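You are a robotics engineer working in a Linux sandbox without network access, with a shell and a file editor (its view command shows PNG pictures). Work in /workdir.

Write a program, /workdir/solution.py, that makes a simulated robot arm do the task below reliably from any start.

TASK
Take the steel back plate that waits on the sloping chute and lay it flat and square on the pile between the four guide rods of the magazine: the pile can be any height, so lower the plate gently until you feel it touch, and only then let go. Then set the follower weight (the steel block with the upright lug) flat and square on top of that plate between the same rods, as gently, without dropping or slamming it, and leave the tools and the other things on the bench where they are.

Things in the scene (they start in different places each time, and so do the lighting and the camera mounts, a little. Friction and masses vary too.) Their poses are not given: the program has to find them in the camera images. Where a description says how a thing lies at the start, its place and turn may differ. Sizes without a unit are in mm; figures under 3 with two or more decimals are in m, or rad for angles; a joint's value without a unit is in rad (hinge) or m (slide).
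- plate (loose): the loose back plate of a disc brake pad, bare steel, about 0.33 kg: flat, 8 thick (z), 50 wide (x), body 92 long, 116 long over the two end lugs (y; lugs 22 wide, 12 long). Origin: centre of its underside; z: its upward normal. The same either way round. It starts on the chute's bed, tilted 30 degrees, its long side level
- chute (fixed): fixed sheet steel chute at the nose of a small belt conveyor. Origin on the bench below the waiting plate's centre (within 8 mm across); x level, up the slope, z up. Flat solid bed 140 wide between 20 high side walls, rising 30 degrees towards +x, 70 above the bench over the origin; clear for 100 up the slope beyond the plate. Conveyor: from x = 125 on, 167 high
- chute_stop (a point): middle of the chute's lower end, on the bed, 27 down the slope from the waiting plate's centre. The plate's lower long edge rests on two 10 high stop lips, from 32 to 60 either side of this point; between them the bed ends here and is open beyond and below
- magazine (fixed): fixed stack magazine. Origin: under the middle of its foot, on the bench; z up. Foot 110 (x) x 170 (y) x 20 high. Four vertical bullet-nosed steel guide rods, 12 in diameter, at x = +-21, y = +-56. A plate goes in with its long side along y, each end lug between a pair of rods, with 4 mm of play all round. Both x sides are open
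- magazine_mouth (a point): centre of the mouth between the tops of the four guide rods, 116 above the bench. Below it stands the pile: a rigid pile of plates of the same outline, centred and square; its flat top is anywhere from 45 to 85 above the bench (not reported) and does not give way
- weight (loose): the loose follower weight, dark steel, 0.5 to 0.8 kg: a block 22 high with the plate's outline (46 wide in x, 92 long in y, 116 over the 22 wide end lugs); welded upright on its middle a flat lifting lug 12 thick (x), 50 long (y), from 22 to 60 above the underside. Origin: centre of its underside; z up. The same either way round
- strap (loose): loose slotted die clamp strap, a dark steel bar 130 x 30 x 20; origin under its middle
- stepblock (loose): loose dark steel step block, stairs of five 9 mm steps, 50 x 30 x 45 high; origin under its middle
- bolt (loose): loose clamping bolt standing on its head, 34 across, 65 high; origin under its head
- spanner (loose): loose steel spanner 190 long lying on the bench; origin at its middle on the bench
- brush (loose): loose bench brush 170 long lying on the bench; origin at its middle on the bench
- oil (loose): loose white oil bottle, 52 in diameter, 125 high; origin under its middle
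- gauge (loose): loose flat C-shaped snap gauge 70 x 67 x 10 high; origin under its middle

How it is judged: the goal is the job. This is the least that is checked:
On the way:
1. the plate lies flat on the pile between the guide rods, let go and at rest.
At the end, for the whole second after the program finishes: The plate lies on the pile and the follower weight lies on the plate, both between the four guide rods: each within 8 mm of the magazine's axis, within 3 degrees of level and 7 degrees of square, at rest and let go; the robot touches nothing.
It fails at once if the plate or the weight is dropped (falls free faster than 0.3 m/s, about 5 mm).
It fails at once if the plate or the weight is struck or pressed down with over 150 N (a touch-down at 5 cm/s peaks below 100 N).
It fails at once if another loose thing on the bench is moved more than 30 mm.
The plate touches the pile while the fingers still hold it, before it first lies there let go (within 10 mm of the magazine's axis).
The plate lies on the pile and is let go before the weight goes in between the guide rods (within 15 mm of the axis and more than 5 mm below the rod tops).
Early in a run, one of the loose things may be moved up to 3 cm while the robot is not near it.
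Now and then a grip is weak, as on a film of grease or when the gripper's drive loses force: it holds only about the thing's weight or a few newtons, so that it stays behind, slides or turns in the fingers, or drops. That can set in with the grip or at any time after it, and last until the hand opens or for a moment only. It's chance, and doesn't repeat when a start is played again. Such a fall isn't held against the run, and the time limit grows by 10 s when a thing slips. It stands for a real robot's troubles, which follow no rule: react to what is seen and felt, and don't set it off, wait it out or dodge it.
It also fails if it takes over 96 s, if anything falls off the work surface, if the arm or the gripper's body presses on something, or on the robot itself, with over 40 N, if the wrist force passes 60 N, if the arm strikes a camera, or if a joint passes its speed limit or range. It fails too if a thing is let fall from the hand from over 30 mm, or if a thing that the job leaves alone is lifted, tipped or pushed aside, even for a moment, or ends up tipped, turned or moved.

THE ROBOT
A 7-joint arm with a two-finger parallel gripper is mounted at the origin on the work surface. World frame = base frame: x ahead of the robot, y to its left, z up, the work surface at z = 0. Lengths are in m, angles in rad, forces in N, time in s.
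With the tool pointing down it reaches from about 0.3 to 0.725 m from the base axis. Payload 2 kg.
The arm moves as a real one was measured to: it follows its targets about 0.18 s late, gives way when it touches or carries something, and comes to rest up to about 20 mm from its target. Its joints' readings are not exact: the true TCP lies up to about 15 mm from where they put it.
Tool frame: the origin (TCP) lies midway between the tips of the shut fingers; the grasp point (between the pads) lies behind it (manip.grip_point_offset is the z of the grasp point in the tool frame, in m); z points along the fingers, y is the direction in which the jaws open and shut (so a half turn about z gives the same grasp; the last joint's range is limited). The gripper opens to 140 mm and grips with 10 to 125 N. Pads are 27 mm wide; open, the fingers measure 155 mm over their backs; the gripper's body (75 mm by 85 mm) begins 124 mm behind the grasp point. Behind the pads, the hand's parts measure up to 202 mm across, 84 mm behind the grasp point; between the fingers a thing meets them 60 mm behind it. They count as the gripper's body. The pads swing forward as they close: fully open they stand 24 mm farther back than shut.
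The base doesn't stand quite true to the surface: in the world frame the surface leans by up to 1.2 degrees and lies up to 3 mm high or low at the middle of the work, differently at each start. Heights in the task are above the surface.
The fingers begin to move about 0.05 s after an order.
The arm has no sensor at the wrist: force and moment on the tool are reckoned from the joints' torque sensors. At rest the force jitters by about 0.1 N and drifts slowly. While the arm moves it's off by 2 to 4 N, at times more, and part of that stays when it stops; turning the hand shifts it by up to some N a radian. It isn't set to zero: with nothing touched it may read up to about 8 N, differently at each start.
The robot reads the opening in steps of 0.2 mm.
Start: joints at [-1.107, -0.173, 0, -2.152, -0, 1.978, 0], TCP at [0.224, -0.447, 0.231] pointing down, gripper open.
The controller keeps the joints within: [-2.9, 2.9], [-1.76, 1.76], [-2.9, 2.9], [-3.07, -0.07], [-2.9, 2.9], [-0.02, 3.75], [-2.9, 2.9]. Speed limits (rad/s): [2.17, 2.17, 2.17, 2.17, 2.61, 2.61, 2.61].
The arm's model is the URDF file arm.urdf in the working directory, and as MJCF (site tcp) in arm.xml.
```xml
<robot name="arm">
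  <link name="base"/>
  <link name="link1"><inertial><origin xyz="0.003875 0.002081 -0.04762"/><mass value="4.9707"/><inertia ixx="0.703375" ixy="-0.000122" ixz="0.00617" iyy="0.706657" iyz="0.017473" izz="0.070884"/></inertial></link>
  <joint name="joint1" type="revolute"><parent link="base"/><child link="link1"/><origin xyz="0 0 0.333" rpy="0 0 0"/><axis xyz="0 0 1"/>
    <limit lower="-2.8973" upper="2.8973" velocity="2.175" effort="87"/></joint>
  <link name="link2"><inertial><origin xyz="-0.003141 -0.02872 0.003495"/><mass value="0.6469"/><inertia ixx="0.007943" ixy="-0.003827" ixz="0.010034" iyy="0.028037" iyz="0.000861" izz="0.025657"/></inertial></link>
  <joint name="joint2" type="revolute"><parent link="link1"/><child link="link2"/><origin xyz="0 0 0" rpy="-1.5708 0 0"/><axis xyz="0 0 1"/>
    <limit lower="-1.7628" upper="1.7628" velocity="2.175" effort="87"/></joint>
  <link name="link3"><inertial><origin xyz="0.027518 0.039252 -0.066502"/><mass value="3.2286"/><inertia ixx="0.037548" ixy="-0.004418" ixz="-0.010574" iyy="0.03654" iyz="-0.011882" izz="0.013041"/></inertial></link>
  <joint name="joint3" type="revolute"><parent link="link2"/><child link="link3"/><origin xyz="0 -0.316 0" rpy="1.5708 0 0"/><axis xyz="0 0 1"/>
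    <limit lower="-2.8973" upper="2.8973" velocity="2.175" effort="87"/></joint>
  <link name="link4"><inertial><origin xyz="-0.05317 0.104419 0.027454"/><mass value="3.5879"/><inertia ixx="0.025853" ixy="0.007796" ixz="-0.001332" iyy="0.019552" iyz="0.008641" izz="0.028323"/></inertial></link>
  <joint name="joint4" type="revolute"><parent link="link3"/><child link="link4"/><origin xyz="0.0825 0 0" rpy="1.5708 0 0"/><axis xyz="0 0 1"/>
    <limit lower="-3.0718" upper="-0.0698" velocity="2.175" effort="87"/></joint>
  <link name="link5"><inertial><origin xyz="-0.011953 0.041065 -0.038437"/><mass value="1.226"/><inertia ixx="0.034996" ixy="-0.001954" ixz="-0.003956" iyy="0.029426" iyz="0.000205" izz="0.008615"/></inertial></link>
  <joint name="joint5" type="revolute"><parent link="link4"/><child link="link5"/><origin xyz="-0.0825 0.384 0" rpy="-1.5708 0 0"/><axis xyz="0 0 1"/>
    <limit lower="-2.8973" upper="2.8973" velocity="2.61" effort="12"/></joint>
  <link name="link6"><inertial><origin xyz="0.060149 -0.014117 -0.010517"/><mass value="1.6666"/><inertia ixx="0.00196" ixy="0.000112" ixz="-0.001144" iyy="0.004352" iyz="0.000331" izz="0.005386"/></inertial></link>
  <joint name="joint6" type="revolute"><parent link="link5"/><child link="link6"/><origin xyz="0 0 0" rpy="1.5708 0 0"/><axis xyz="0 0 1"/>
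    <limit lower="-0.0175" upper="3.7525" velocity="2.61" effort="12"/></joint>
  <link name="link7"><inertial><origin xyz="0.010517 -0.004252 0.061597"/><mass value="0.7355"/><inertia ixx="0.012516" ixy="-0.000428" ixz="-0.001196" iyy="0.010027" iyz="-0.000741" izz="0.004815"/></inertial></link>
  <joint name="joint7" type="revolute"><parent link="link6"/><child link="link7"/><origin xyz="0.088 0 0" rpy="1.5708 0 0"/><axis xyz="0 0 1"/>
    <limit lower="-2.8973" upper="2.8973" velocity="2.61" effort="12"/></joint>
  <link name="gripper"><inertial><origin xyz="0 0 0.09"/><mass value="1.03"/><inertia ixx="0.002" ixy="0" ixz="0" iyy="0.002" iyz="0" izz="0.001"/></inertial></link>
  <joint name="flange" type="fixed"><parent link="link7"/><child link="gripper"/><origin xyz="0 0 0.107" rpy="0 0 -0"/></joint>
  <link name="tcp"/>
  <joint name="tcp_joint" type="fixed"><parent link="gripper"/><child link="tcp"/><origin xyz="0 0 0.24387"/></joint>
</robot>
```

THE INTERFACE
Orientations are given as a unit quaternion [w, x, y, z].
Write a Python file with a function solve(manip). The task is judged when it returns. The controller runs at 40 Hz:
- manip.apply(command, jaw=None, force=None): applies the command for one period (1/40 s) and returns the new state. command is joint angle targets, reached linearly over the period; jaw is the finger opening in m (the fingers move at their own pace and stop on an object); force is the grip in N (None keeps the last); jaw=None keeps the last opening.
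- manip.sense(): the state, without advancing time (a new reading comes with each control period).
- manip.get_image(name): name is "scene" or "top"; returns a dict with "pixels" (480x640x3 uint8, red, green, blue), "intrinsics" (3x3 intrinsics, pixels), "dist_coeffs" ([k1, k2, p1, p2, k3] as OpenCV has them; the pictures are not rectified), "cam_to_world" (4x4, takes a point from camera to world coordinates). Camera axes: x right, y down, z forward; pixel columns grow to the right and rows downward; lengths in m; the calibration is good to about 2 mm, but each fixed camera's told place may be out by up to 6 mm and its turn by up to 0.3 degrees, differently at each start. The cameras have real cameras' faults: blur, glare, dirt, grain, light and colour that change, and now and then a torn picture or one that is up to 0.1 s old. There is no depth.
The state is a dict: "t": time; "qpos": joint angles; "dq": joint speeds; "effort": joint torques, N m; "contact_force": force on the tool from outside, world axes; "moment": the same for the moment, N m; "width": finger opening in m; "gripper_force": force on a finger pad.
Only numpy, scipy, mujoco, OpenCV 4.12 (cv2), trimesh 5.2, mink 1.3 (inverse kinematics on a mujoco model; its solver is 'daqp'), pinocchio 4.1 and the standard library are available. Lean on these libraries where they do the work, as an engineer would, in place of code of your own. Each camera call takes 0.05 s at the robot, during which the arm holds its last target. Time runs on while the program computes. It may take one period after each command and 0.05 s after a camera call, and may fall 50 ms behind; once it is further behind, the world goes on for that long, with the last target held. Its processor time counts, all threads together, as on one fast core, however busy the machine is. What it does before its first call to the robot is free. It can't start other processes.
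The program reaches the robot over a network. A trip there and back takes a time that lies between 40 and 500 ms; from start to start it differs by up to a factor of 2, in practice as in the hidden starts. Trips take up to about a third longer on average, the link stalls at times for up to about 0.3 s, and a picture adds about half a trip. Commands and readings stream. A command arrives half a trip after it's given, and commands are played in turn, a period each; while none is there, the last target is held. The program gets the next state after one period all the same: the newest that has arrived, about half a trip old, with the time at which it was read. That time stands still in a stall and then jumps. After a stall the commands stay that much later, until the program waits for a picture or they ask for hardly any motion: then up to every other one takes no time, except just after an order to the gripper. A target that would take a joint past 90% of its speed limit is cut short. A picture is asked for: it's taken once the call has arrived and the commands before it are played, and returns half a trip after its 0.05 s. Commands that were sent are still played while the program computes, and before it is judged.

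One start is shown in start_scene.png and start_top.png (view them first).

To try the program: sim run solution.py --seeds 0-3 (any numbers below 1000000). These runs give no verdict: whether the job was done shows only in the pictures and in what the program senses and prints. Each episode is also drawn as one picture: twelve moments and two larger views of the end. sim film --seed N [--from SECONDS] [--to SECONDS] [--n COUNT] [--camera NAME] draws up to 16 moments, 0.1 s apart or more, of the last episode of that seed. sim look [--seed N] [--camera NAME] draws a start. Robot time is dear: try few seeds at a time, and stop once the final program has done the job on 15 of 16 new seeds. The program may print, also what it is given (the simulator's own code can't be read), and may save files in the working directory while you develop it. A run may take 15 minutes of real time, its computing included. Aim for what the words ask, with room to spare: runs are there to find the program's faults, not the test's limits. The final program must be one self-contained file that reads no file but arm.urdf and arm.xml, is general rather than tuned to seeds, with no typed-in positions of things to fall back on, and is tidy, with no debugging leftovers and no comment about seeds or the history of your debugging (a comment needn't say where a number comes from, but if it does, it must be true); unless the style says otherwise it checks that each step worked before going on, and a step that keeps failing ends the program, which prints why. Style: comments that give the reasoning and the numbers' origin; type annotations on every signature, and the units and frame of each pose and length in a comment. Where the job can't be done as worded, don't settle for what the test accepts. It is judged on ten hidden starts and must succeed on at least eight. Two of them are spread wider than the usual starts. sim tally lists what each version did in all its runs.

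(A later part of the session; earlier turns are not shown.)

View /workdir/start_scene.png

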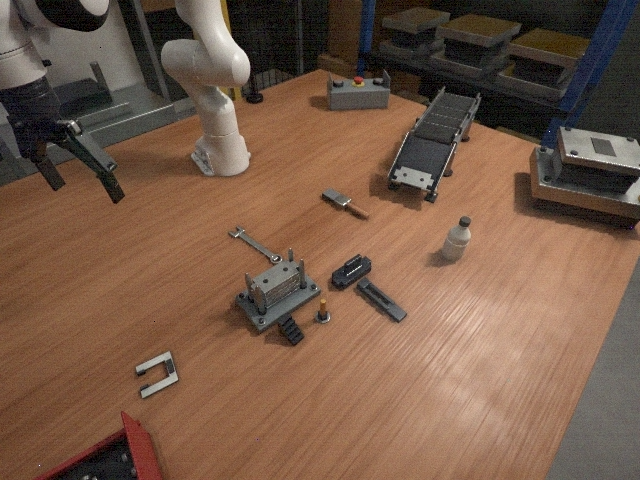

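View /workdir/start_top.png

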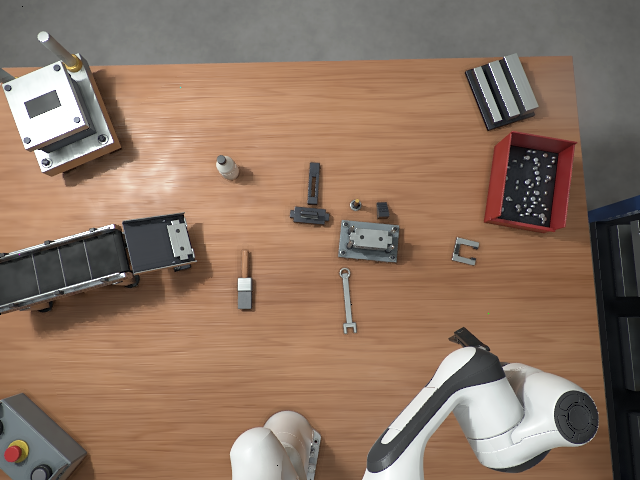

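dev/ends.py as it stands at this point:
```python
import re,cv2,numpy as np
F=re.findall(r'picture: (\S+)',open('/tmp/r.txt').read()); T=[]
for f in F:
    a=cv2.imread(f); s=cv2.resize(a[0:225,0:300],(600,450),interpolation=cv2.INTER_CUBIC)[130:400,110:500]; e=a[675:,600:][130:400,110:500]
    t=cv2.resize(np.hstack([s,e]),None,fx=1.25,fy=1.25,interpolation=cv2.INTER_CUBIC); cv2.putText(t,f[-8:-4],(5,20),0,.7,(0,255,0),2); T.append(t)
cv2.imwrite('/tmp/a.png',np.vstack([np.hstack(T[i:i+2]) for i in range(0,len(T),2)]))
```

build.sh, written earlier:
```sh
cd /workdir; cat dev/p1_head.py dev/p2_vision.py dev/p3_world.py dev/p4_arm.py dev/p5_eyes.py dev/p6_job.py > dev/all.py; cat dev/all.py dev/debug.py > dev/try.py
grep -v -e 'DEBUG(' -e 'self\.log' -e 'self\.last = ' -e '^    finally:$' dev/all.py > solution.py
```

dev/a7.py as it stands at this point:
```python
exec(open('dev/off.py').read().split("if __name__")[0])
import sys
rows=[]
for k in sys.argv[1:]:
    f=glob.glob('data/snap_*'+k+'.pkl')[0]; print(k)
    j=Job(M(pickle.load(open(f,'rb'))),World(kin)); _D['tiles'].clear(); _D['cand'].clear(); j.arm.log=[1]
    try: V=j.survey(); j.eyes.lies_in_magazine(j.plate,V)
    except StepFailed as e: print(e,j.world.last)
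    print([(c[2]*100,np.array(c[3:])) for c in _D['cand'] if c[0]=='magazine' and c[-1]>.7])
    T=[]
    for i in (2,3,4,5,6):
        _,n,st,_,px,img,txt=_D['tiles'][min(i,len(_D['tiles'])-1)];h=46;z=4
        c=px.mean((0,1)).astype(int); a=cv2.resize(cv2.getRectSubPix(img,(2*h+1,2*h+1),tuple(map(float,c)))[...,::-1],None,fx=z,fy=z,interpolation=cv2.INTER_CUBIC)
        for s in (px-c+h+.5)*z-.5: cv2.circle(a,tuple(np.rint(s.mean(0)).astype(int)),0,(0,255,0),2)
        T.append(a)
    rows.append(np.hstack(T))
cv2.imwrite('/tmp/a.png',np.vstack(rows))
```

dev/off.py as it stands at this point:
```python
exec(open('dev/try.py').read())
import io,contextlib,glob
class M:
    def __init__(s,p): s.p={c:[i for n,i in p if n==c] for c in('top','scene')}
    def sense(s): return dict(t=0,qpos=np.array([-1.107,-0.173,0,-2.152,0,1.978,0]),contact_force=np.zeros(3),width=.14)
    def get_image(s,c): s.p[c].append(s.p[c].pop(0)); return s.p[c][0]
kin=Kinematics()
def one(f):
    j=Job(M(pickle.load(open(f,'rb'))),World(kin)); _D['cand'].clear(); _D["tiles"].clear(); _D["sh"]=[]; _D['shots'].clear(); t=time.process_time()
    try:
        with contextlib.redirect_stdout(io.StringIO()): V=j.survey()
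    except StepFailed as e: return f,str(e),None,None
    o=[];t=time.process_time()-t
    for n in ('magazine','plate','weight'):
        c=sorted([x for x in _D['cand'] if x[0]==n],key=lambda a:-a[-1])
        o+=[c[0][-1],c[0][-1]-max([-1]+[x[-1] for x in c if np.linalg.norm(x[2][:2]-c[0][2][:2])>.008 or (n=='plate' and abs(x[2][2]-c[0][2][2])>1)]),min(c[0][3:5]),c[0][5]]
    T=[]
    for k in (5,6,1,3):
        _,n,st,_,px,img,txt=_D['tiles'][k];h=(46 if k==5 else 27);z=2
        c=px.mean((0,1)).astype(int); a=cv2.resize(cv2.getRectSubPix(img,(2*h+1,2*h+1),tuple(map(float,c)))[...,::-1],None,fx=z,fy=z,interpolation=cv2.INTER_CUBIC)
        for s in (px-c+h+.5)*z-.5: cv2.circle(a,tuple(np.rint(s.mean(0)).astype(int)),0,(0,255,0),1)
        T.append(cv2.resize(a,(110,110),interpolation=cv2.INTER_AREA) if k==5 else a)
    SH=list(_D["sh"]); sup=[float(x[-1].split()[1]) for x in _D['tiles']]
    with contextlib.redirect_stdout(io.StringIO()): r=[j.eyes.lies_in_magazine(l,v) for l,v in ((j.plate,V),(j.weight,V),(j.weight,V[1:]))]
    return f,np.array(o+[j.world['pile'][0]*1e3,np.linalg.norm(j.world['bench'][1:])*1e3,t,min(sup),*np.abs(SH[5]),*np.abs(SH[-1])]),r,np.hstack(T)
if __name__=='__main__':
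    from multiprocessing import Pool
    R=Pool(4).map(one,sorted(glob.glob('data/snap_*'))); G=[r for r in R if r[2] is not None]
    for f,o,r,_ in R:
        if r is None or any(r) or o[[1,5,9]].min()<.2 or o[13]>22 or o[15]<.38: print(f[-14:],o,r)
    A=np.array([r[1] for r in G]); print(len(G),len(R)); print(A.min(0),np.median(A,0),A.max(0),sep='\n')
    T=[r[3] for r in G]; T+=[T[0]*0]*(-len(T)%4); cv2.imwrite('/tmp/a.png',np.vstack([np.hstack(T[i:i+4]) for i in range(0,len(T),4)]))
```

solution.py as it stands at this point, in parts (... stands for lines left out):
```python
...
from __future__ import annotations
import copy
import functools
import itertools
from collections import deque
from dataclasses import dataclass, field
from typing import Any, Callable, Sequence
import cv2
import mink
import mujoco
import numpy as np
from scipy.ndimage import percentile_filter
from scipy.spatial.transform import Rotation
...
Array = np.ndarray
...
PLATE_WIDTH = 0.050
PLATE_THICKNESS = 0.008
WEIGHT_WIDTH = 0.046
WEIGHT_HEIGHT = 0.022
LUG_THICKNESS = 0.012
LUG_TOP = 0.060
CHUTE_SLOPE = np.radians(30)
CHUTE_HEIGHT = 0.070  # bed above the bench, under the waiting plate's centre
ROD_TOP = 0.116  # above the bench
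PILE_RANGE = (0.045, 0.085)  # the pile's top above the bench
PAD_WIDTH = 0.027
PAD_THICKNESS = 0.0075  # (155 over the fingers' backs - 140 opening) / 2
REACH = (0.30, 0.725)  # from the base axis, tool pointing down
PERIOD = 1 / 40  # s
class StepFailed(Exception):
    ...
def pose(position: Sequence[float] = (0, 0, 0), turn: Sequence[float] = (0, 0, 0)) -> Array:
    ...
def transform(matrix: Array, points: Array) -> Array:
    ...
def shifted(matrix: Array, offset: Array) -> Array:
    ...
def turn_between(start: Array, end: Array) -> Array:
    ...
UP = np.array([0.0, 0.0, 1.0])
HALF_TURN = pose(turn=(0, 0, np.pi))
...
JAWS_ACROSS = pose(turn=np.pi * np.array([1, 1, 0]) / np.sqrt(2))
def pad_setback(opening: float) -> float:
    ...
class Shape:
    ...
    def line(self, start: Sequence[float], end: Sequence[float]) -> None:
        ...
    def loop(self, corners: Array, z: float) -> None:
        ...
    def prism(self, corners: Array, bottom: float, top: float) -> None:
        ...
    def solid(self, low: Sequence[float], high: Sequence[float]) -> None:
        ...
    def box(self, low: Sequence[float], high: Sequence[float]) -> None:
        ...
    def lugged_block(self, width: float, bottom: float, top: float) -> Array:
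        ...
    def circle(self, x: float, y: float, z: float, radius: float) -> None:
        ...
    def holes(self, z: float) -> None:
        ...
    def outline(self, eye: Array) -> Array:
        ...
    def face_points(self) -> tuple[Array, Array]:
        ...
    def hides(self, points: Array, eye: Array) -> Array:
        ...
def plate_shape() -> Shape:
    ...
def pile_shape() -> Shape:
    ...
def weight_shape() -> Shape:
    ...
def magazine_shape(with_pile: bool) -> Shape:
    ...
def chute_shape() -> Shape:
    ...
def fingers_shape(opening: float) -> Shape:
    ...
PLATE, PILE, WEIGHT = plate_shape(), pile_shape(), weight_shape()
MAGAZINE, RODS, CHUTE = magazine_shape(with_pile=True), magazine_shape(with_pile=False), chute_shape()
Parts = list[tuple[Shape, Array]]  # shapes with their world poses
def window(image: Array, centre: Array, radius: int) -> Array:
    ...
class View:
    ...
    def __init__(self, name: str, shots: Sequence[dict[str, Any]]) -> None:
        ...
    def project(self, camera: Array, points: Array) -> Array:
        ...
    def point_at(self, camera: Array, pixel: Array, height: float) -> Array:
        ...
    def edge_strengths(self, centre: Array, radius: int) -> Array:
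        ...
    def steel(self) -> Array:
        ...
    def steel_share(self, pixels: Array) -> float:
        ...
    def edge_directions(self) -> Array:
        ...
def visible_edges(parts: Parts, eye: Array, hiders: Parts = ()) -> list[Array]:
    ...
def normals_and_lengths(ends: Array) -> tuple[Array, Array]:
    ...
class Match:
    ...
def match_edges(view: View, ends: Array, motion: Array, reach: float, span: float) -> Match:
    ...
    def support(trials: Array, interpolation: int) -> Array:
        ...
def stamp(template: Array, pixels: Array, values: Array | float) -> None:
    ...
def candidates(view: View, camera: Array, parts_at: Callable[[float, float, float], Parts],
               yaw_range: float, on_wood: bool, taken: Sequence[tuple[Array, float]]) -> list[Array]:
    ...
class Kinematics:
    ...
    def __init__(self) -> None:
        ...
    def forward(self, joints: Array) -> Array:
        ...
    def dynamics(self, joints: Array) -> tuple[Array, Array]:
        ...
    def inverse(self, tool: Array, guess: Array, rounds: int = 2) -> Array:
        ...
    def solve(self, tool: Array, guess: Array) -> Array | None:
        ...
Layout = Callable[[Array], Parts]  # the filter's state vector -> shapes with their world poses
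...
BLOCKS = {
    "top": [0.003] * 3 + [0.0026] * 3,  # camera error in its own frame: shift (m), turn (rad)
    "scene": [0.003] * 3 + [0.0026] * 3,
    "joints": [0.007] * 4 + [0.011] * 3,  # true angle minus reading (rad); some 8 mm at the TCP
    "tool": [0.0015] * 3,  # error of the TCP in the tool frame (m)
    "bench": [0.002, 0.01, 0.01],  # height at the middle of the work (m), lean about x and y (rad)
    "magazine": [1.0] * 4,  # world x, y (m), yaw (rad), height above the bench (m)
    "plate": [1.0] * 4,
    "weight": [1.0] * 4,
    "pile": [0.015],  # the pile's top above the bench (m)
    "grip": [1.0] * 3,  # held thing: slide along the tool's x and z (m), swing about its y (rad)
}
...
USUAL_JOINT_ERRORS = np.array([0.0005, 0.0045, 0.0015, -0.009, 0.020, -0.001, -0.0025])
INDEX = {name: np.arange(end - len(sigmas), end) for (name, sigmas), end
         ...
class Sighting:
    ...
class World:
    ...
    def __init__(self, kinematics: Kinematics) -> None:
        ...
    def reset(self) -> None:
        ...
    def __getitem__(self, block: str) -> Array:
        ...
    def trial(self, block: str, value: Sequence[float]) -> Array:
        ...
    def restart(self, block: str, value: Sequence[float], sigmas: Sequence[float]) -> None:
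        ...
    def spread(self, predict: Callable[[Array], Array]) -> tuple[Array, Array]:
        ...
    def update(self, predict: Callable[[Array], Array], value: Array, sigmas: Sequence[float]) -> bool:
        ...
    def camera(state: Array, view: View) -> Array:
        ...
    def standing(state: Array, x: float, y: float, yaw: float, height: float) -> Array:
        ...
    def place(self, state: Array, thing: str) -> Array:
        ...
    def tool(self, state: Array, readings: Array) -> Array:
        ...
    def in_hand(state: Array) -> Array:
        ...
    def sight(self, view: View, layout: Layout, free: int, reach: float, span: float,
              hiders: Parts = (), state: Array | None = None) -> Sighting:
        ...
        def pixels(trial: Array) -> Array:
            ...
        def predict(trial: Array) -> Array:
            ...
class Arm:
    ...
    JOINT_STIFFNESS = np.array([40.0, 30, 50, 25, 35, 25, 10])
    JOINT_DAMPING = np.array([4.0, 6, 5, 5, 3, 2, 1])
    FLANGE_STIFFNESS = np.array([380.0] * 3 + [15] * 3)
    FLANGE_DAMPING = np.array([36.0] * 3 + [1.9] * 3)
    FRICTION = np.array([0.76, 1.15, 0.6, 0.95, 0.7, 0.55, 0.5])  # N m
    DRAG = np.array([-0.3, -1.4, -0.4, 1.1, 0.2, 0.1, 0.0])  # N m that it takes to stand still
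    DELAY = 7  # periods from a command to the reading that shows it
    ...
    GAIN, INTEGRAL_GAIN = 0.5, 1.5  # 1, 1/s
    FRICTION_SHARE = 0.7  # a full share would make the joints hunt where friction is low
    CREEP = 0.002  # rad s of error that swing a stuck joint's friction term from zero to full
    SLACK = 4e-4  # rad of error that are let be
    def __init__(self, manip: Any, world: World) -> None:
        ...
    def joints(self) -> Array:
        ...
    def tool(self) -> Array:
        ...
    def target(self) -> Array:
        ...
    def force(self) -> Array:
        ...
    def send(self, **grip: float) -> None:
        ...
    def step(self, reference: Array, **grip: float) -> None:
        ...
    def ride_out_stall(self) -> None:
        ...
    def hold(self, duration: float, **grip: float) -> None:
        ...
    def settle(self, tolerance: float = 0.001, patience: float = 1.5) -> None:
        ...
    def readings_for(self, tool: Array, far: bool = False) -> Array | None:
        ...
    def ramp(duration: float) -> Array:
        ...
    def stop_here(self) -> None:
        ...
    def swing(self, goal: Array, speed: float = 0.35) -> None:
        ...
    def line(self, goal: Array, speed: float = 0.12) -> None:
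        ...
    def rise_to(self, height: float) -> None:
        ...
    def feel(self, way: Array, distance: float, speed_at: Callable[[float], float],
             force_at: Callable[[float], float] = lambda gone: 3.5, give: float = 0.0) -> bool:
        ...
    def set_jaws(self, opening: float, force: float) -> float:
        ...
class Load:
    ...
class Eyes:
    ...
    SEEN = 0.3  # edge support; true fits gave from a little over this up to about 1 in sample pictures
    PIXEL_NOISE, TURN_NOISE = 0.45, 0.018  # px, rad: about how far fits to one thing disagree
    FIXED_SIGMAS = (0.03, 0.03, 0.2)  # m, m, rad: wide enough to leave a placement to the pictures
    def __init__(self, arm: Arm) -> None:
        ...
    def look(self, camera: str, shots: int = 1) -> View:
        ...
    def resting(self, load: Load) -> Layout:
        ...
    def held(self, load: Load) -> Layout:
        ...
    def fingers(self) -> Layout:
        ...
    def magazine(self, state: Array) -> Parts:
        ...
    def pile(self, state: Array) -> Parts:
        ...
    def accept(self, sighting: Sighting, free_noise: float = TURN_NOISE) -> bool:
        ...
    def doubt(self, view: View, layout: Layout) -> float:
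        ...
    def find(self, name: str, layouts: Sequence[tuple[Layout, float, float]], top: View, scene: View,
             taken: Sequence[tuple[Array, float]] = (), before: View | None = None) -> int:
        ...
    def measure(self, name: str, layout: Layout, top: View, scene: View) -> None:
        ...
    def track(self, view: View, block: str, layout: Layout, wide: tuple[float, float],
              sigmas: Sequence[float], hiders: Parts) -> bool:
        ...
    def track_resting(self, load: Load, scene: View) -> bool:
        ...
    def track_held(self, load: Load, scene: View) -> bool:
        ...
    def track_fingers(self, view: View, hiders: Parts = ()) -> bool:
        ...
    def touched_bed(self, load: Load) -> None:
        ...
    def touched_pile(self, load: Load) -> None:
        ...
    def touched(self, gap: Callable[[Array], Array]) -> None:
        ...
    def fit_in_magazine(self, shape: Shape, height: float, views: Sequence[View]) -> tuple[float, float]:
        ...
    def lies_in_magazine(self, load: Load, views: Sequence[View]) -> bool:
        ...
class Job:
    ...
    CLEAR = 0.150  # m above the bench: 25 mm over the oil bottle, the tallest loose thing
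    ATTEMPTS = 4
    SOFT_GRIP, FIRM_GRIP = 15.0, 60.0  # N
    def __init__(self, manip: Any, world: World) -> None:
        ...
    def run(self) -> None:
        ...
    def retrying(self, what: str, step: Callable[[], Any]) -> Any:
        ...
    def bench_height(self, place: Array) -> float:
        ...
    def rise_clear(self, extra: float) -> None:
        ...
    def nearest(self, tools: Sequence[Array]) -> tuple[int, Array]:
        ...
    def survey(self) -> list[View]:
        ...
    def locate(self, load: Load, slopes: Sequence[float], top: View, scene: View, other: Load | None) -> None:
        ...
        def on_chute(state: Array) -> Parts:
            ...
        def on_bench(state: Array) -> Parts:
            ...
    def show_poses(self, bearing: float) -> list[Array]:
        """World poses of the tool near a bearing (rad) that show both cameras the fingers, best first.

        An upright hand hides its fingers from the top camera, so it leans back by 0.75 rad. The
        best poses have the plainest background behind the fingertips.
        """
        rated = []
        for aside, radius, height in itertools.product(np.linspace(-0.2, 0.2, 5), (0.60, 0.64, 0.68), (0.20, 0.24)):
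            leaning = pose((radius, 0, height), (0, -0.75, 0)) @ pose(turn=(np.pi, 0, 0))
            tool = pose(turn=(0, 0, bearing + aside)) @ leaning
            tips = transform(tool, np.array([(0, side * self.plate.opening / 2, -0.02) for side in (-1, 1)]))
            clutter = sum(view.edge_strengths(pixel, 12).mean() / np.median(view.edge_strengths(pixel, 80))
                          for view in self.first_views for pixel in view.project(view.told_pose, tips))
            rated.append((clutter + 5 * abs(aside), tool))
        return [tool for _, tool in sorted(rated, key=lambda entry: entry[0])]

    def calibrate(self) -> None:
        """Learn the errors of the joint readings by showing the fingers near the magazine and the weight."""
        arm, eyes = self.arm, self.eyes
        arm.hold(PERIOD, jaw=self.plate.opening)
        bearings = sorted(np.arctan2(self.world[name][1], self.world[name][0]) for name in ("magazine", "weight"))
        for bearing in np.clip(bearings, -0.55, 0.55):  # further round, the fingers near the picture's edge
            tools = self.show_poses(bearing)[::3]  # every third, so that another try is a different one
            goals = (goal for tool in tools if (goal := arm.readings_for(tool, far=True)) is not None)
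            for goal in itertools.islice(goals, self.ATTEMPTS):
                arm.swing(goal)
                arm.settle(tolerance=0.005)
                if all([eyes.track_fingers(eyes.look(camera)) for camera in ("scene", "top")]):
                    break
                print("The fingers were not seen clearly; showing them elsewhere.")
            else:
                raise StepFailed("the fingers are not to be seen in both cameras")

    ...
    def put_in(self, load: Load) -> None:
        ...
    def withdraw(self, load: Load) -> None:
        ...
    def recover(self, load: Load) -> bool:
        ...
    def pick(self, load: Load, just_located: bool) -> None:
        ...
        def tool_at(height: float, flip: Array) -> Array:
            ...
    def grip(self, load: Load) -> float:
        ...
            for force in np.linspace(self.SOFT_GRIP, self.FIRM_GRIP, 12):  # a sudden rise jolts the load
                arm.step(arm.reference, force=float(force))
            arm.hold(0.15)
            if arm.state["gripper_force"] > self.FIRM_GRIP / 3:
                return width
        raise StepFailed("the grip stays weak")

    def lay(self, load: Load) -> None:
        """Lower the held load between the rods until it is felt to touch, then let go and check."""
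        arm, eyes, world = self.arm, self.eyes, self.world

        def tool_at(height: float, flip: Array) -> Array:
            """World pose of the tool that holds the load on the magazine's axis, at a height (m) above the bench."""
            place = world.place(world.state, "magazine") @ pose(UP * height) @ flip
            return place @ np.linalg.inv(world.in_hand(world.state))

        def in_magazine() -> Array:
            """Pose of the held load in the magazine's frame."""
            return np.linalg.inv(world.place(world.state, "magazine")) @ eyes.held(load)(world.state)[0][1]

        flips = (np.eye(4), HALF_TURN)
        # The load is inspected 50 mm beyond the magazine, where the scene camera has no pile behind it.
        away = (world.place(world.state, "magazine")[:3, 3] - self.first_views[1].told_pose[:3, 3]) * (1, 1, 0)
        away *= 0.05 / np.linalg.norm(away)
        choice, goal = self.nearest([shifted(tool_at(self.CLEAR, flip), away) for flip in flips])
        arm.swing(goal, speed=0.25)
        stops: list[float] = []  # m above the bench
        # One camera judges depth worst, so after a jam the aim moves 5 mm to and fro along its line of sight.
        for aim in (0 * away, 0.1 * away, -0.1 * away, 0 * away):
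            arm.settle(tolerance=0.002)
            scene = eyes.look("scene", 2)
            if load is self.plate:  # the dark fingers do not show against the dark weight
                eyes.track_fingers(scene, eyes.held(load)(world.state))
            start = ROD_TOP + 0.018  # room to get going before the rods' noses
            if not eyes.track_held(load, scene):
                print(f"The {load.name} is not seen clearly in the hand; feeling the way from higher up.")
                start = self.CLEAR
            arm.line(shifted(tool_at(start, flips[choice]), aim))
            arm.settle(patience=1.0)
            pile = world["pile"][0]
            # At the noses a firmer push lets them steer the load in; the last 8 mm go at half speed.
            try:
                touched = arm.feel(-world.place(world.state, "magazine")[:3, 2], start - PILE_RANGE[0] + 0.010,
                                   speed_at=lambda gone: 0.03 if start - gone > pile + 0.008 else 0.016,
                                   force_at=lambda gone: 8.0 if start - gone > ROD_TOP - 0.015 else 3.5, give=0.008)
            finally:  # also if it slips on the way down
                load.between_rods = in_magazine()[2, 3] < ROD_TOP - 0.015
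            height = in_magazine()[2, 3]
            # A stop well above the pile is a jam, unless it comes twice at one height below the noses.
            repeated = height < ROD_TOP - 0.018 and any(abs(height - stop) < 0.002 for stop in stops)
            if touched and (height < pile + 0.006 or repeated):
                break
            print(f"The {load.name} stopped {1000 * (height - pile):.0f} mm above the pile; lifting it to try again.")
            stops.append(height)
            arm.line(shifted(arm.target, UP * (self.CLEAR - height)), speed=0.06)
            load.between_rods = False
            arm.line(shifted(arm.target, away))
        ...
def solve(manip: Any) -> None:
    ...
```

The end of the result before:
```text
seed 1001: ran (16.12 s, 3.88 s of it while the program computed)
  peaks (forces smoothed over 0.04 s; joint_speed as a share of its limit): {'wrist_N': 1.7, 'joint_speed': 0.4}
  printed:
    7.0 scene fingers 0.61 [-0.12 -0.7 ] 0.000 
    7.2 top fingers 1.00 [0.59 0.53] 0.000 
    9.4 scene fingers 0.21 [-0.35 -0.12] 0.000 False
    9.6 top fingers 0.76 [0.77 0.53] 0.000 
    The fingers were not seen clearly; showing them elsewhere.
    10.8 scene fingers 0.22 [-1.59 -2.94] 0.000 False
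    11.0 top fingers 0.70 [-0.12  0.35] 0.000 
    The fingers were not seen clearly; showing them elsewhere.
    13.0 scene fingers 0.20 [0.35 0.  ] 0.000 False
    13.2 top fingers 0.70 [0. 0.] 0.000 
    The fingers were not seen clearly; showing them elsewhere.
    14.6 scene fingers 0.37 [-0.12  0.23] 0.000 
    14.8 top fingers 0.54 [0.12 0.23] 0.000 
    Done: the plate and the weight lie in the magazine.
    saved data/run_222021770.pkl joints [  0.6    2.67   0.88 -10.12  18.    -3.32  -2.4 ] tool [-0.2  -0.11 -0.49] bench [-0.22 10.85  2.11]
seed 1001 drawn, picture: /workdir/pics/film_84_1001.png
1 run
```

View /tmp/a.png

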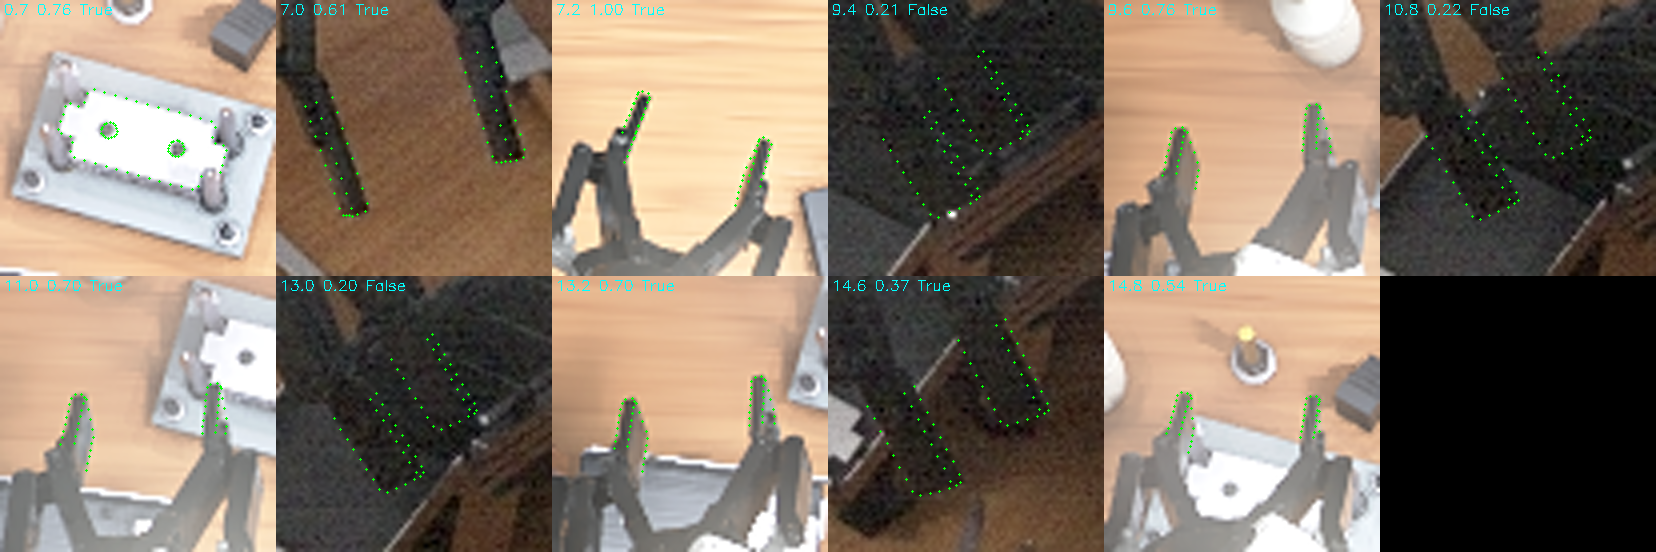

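```bash
cd /workdir; python - <<'E'
def sub(s,a,b):
    assert a in s,a
    return s.replace(a,b)
s=open('dev/p6_job.py').read()
s=sub(s,"best poses have the plainest background behind the fingertips.","best poses have plain wood behind the fingertips: against steel the black fingers are lost.")
s=sub(s,"np.linspace(-0.2, 0.2, 5)","np.linspace(-0.3, 0.3, 7)")
s=sub(s,'''            clutter = sum(view.edge_strengths(pixel, 12).mean() / np.median(view.edge_strengths(pixel, 80))
''','''            clutter = sum(view.edge_strengths(pixel, 12).mean() / np.median(view.edge_strengths(pixel, 80))
                          + 5 * window(view.steel, pixel, 12).mean()
''')
s=sub(s,"np.clip(bearings, -0.55, 0.55)","np.clip(bearings, -0.5, 0.5)")
a=s.index("        # The load is inspected 50 mm"); b=s.index("        arm.swing(goal, speed=0.25)")
s=s[:a]+'''        sight_line, spots = self.inspection_spots(load)
        for spot in spots:
            tools = [shifted(tool_at(self.CLEAR, flip), spot) for flip in flips]
            if any(arm.readings_for(tool, far=True) is not None for tool in tools):
                break
        choice, goal = self.nearest(tools)
'''+s[b:]
s=sub(s,"for aim in (0 * away, 0.1 * away, -0.1 * away, 0 * away):","for aim in np.outer((0, 0.005, -0.005, 0), sight_line):")
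s=sub(s,"arm.line(shifted(arm.target, away))","arm.line(shifted(arm.target, spot))")
s=sub(s,'''    def lay(self''','''    def inspection_spots(self, load: Load) -> tuple[Array, list[Array]]:
        """Where to show a held load to the scene camera, with wood behind it rather than pile or chute.

        Returns the camera's level line of sight (unit vector) and offsets from the magazine's
        axis (m), best first; both in world axes.
        """
        scene = self.first_views[1]
        above = self.world.place(self.world.state, "magazine") @ pose(UP * self.CLEAR)
        along = (above[:3, 3] - scene.told_pose[:3, 3]) * (1, 1, 0)
        along /= np.linalg.norm(along)
        across = np.cross(UP, along)
        surround = transform(above, load.shape.face_points[1])
        spots = [0.05 * along, 0.02 * along + 0.08 * across, 0.02 * along - 0.08 * across]
        # Each cm further from the axis counts like 5% more steel in the background.
        return along, sorted(spots, key=lambda spot: scene.steel_share(scene.project(scene.told_pose, surround + spot))
                             + 5 * np.linalg.norm(spot))

    def lay(self''')
open('dev/p6_job.py','w').write(s)
E
sh dev/build.sh; awk 'length>120{print FNR": "$0}' solution.py; cp data/run_222021770.pkl /tmp/x.pkl; cat > dev/a9.py <<'E'
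exec(open('dev/off.py').read().split("if __name__")[0])
S=pickle.load(open('/tmp/x.pkl','rb'))[1]['shots']; pickle.dump([('top',S[0][1][0]),('scene',S[1][1][0]),('top',S[0][1][1]),('scene',S[1][1][1])],open('data/snap_r1001.pkl','wb'))
def g(f):
    p=pickle.load(open(f,'rb')); j=Job(M(p),World(kin))
    with contextlib.redirect_stdout(io.StringIO()): V=j.first_views=j.survey()
    w=j.world; o=[]; t=time.process_time()
    for b in np.clip(sorted(np.arctan2(w[n][1],w[n][0]) for n in ('magazine','weight')),-.5,.5):
        T=j.show_poses(b)[0]; px=V[1].project(V[1].told_pose,T[:3,3]); o+=[window(V[1].steel,px,14).mean(),window(V[0].steel,V[0].project(V[0].told_pose,T[:3,3]),14).mean(),px[0],j.arm.readings_for(T,True) is not None, T[1,3]-w['plate'][1]]
    al,sp=j.inspection_spots(j.weight); ab=w.place(w.state,'magazine')@pose(UP*.15); sur=transform(ab,WEIGHT.face_points[1])
    return o+[np.linalg.norm(sp[0])>.06,V[1].steel_share(V[1].project(V[1].told_pose,sur+sp[0])),V[1].steel_share(V[1].project(V[1].told_pose,sur+al*.05)),time.process_time()-t]
from multiprocessing import Pool
A=np.array(Pool(4).map(g,sorted(glob.glob('data/snap_*'))),float); print(A.min(0),A.mean(0),A.max(0),A[sorted(glob.glob('data/snap_*')).index('data/snap_r1001.pkl')],sep='\n')
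E
OMP_NUM_THREADS=1 python dev/a9.py
```

```text
[  0.     0.   103.15   1.    -0.82   0.     0.   240.91   1.    -0.49   0.     0.     0.     0.21]
[  0.06   0.04 213.25   1.    -0.59   0.08   0.05 366.43   1.    -0.29   0.11   0.12   0.15   0.22]
[  0.29   0.21 391.69   1.    -0.22   0.41   0.44 431.61   1.     0.01   1.     0.42   0.51   0.25]
[  0.02   0.08 323.62   1.    -0.29   0.02   0.08 323.95   1.    -0.29   1.     0.06   0.39   0.24]
```

```bash
cd /workdir; md5sum solution.py; sim run solution.py --seeds 2000-2007 | tee /tmp/r.txt | grep -v -e drawn -e printed | sed 's/(forces smoothed.*limit)//'; python dev/ends.py
```

View /tmp/a.png

```text
92afd5a4d069efbbc335f161115f3c91  solution.py
seed 2000: ran (59.42 s, 3.98 s of it while the program computed)
  peaks : {'wrist_N': 8.05, 'joint_speed': 0.41}
    Done: the plate and the weight lie in the magazine.
seed 2001: ran (59.27 s, 3.98 s of it while the program computed)
  peaks : {'wrist_N': 8.09, 'joint_speed': 0.44}
    The grip on the plate is weak; gripping again.
    Done: the plate and the weight lie in the magazine.
seed 2002: ran (52.7 s, 4.04 s of it while the program computed)
  peaks : {'wrist_N': 7.38, 'joint_speed': 0.54}
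    Done: the plate and the weight lie in the magazine.
seed 2003: ran (59.44 s, 4.33 s of it while the program computed)
  peaks : {'wrist_N': 8.69, 'joint_speed': 0.45}
    Done: the plate and the weight lie in the magazine.
seed 2004: ran (51.92 s, 4.34 s of it while the program computed)
  peaks : {'wrist_N': 10.17, 'joint_speed': 0.5}
    Done: the plate and the weight lie in the magazine.
seed 2005: ran (55.79 s, 4.33 s of it while the program computed)
  peaks : {'wrist_N': 6.92, 'joint_speed': 0.5}
    Done: the plate and the weight lie in the magazine.
seed 2006: ran (51.52 s, 4.44 s of it while the program computed)
  peaks : {'wrist_N': 10.98, 'joint_speed': 0.51}
    Done: the plate and the weight lie in the magazine.
seed 2007: ran (50.58 s, 4.32 s of it while the program computed)
  peaks : {'wrist_N': 8.39, 'joint_speed': 0.41}
    Done: the plate and the weight lie in the magazine.
8 run
```

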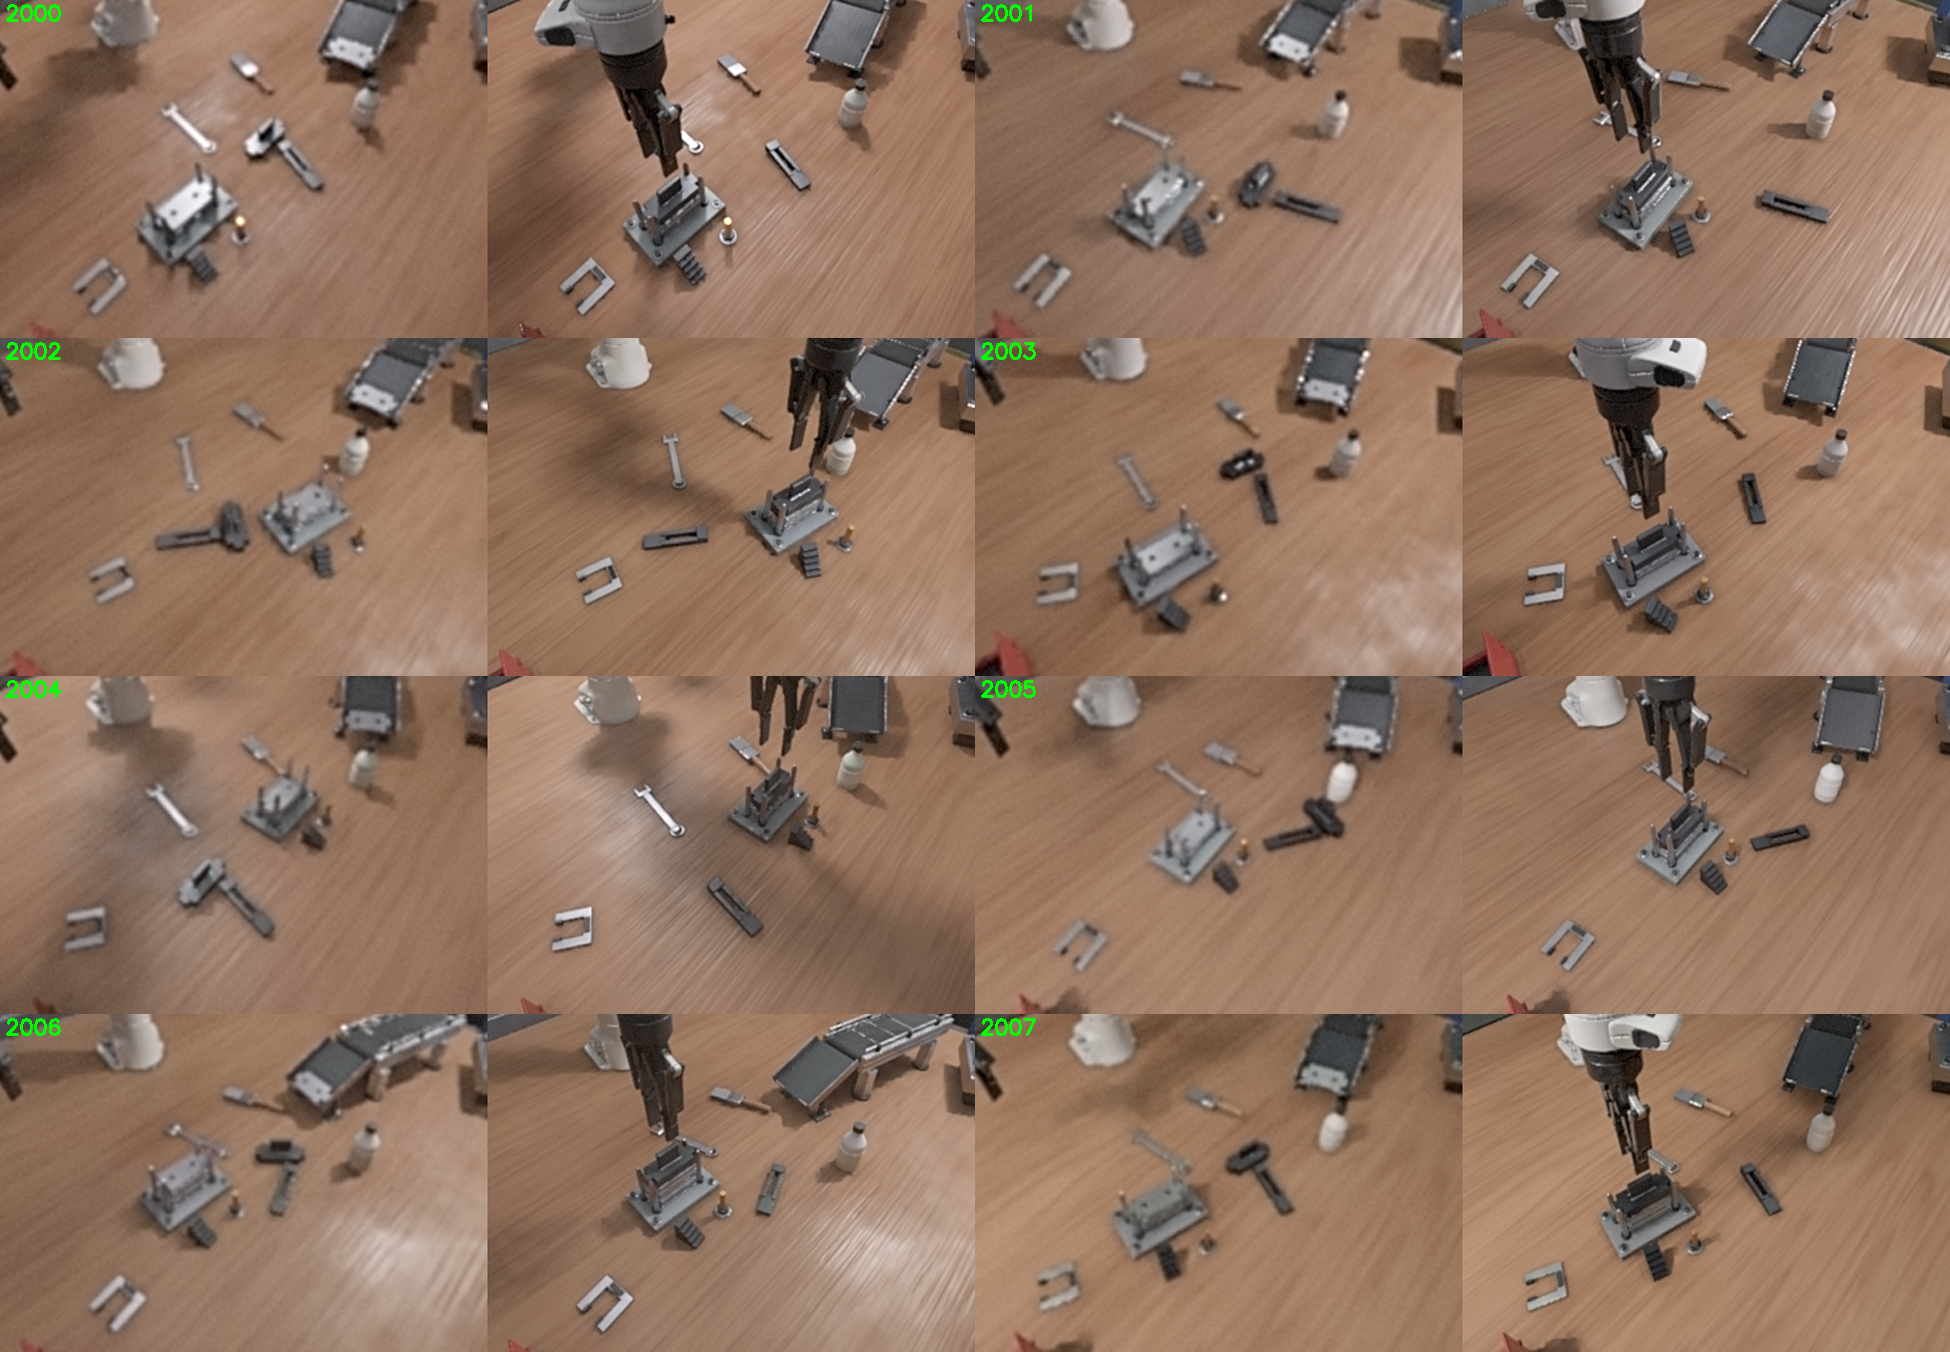

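```bash
cd /workdir; sim run solution.py --seeds 2008-2015 | tee /tmp/r.txt | grep -v -e drawn -e printed | sed 's/(forces smoothed.*limit)//'; python dev/ends.py; sim tally | tail -8
```

View /tmp/a.png

```text
seed 2008: ran (52.28 s, 4.1 s of it while the program computed)
  peaks : {'wrist_N': 8.95, 'joint_speed': 0.51}
    Done: the plate and the weight lie in the magazine.
seed 2009: ran (51.41 s, 4.13 s of it while the program computed)
  peaks : {'wrist_N': 7.96, 'joint_speed': 0.49}
    Done: the plate and the weight lie in the magazine.
seed 2010: ran (56.03 s, 4.22 s of it while the program computed)
  peaks : {'wrist_N': 6.59, 'joint_speed': 0.4}
    Done: the plate and the weight lie in the magazine.
seed 2011: ran (49.33 s, 4.08 s of it while the program computed)
  peaks : {'wrist_N': 7.95, 'joint_speed': 0.41}
    Done: the plate and the weight lie in the magazine.
seed 2012: ran (49.48 s, 3.98 s of it while the program computed)
  peaks : {'wrist_N': 9.72, 'joint_speed': 0.54}
    Done: the plate and the weight lie in the magazine.
seed 2013: ran (51.21 s, 4.28 s of it while the program computed)
  peaks : {'wrist_N': 10.63, 'joint_speed': 0.49}
    Done: the plate and the weight lie in the magazine.
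seed 2014: ran (52.98 s, 3.86 s of it while the program computed)
  peaks : {'wrist_N': 7.88, 'joint_speed': 0.45}
    Done: the plate and the weight lie in the magazine.
seed 2015: ran (49.5 s, 4.05 s of it while the program computed)
  peaks : {'wrist_N': 7.01, 'joint_speed': 0.39}
    Done: the plate and the weight lie in the magazine.
8 run
version 5, dev/try.py: 1 runs, on seeds 3; peak wrist force 13 N, highest fall 0 mm, largest shift of a thing to be left alone 0 mm
version 6, dev/try.py: 4 runs, on seeds 0-2,5; peak wrist force 8 N, highest fall 0 mm, largest shift of a thing to be left alone 0 mm
version 7, dev/try_inject.py: 2 runs, on seeds 6,9; peak wrist force 9 N, highest fall 131 mm, largest shift of a thing to be left alone 0 mm
version 8, dev/try.py: 8 runs, on seeds 20-27; peak wrist force 19 N, highest fall 1 mm, largest shift of a thing to be left alone 0 mm
version 9, dev/try_inject.py: 1 runs, on seeds 25; peak wrist force 8 N, highest fall 0 mm, largest shift of a thing to be left alone 0 mm
version 10, solution.py: 8 runs, on seeds 1000-1007; peak wrist force 13 N, highest fall 0 mm, largest shift of a thing to be left alone 0 mm
version 11, dev/try_cal.py: 1 runs, on seeds 1001; peak wrist force 2 N, highest fall 0 mm, largest shift of a thing to be left alone 0 mm
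version 12, solution.py as it stands: 16 runs, on seeds 2000-2015; peak wrist force 11 N, highest fall 0 mm, largest shift of a thing to be left alone 0 mm
```

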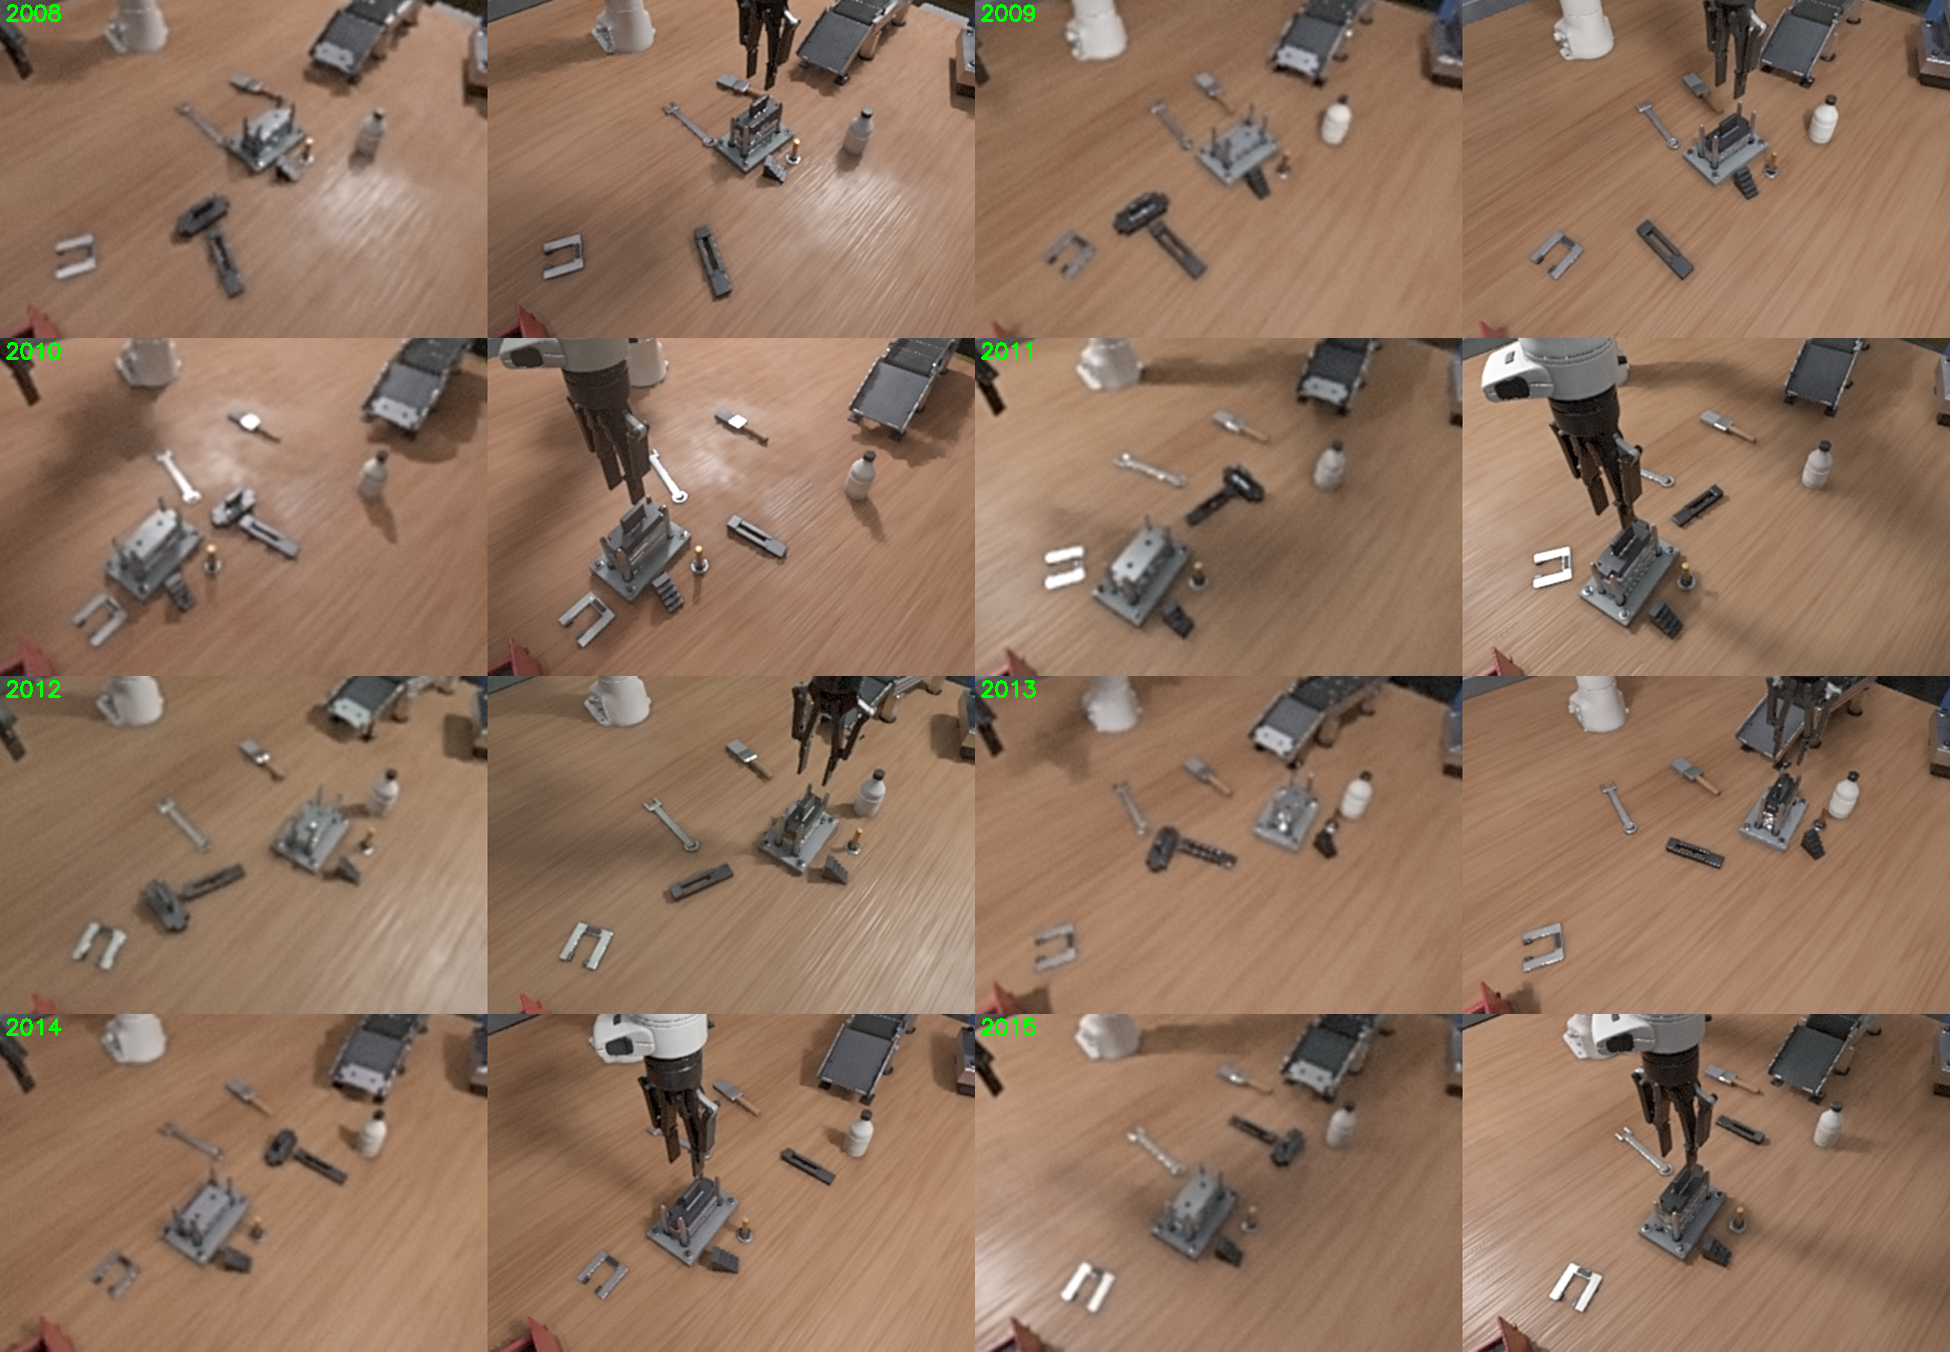

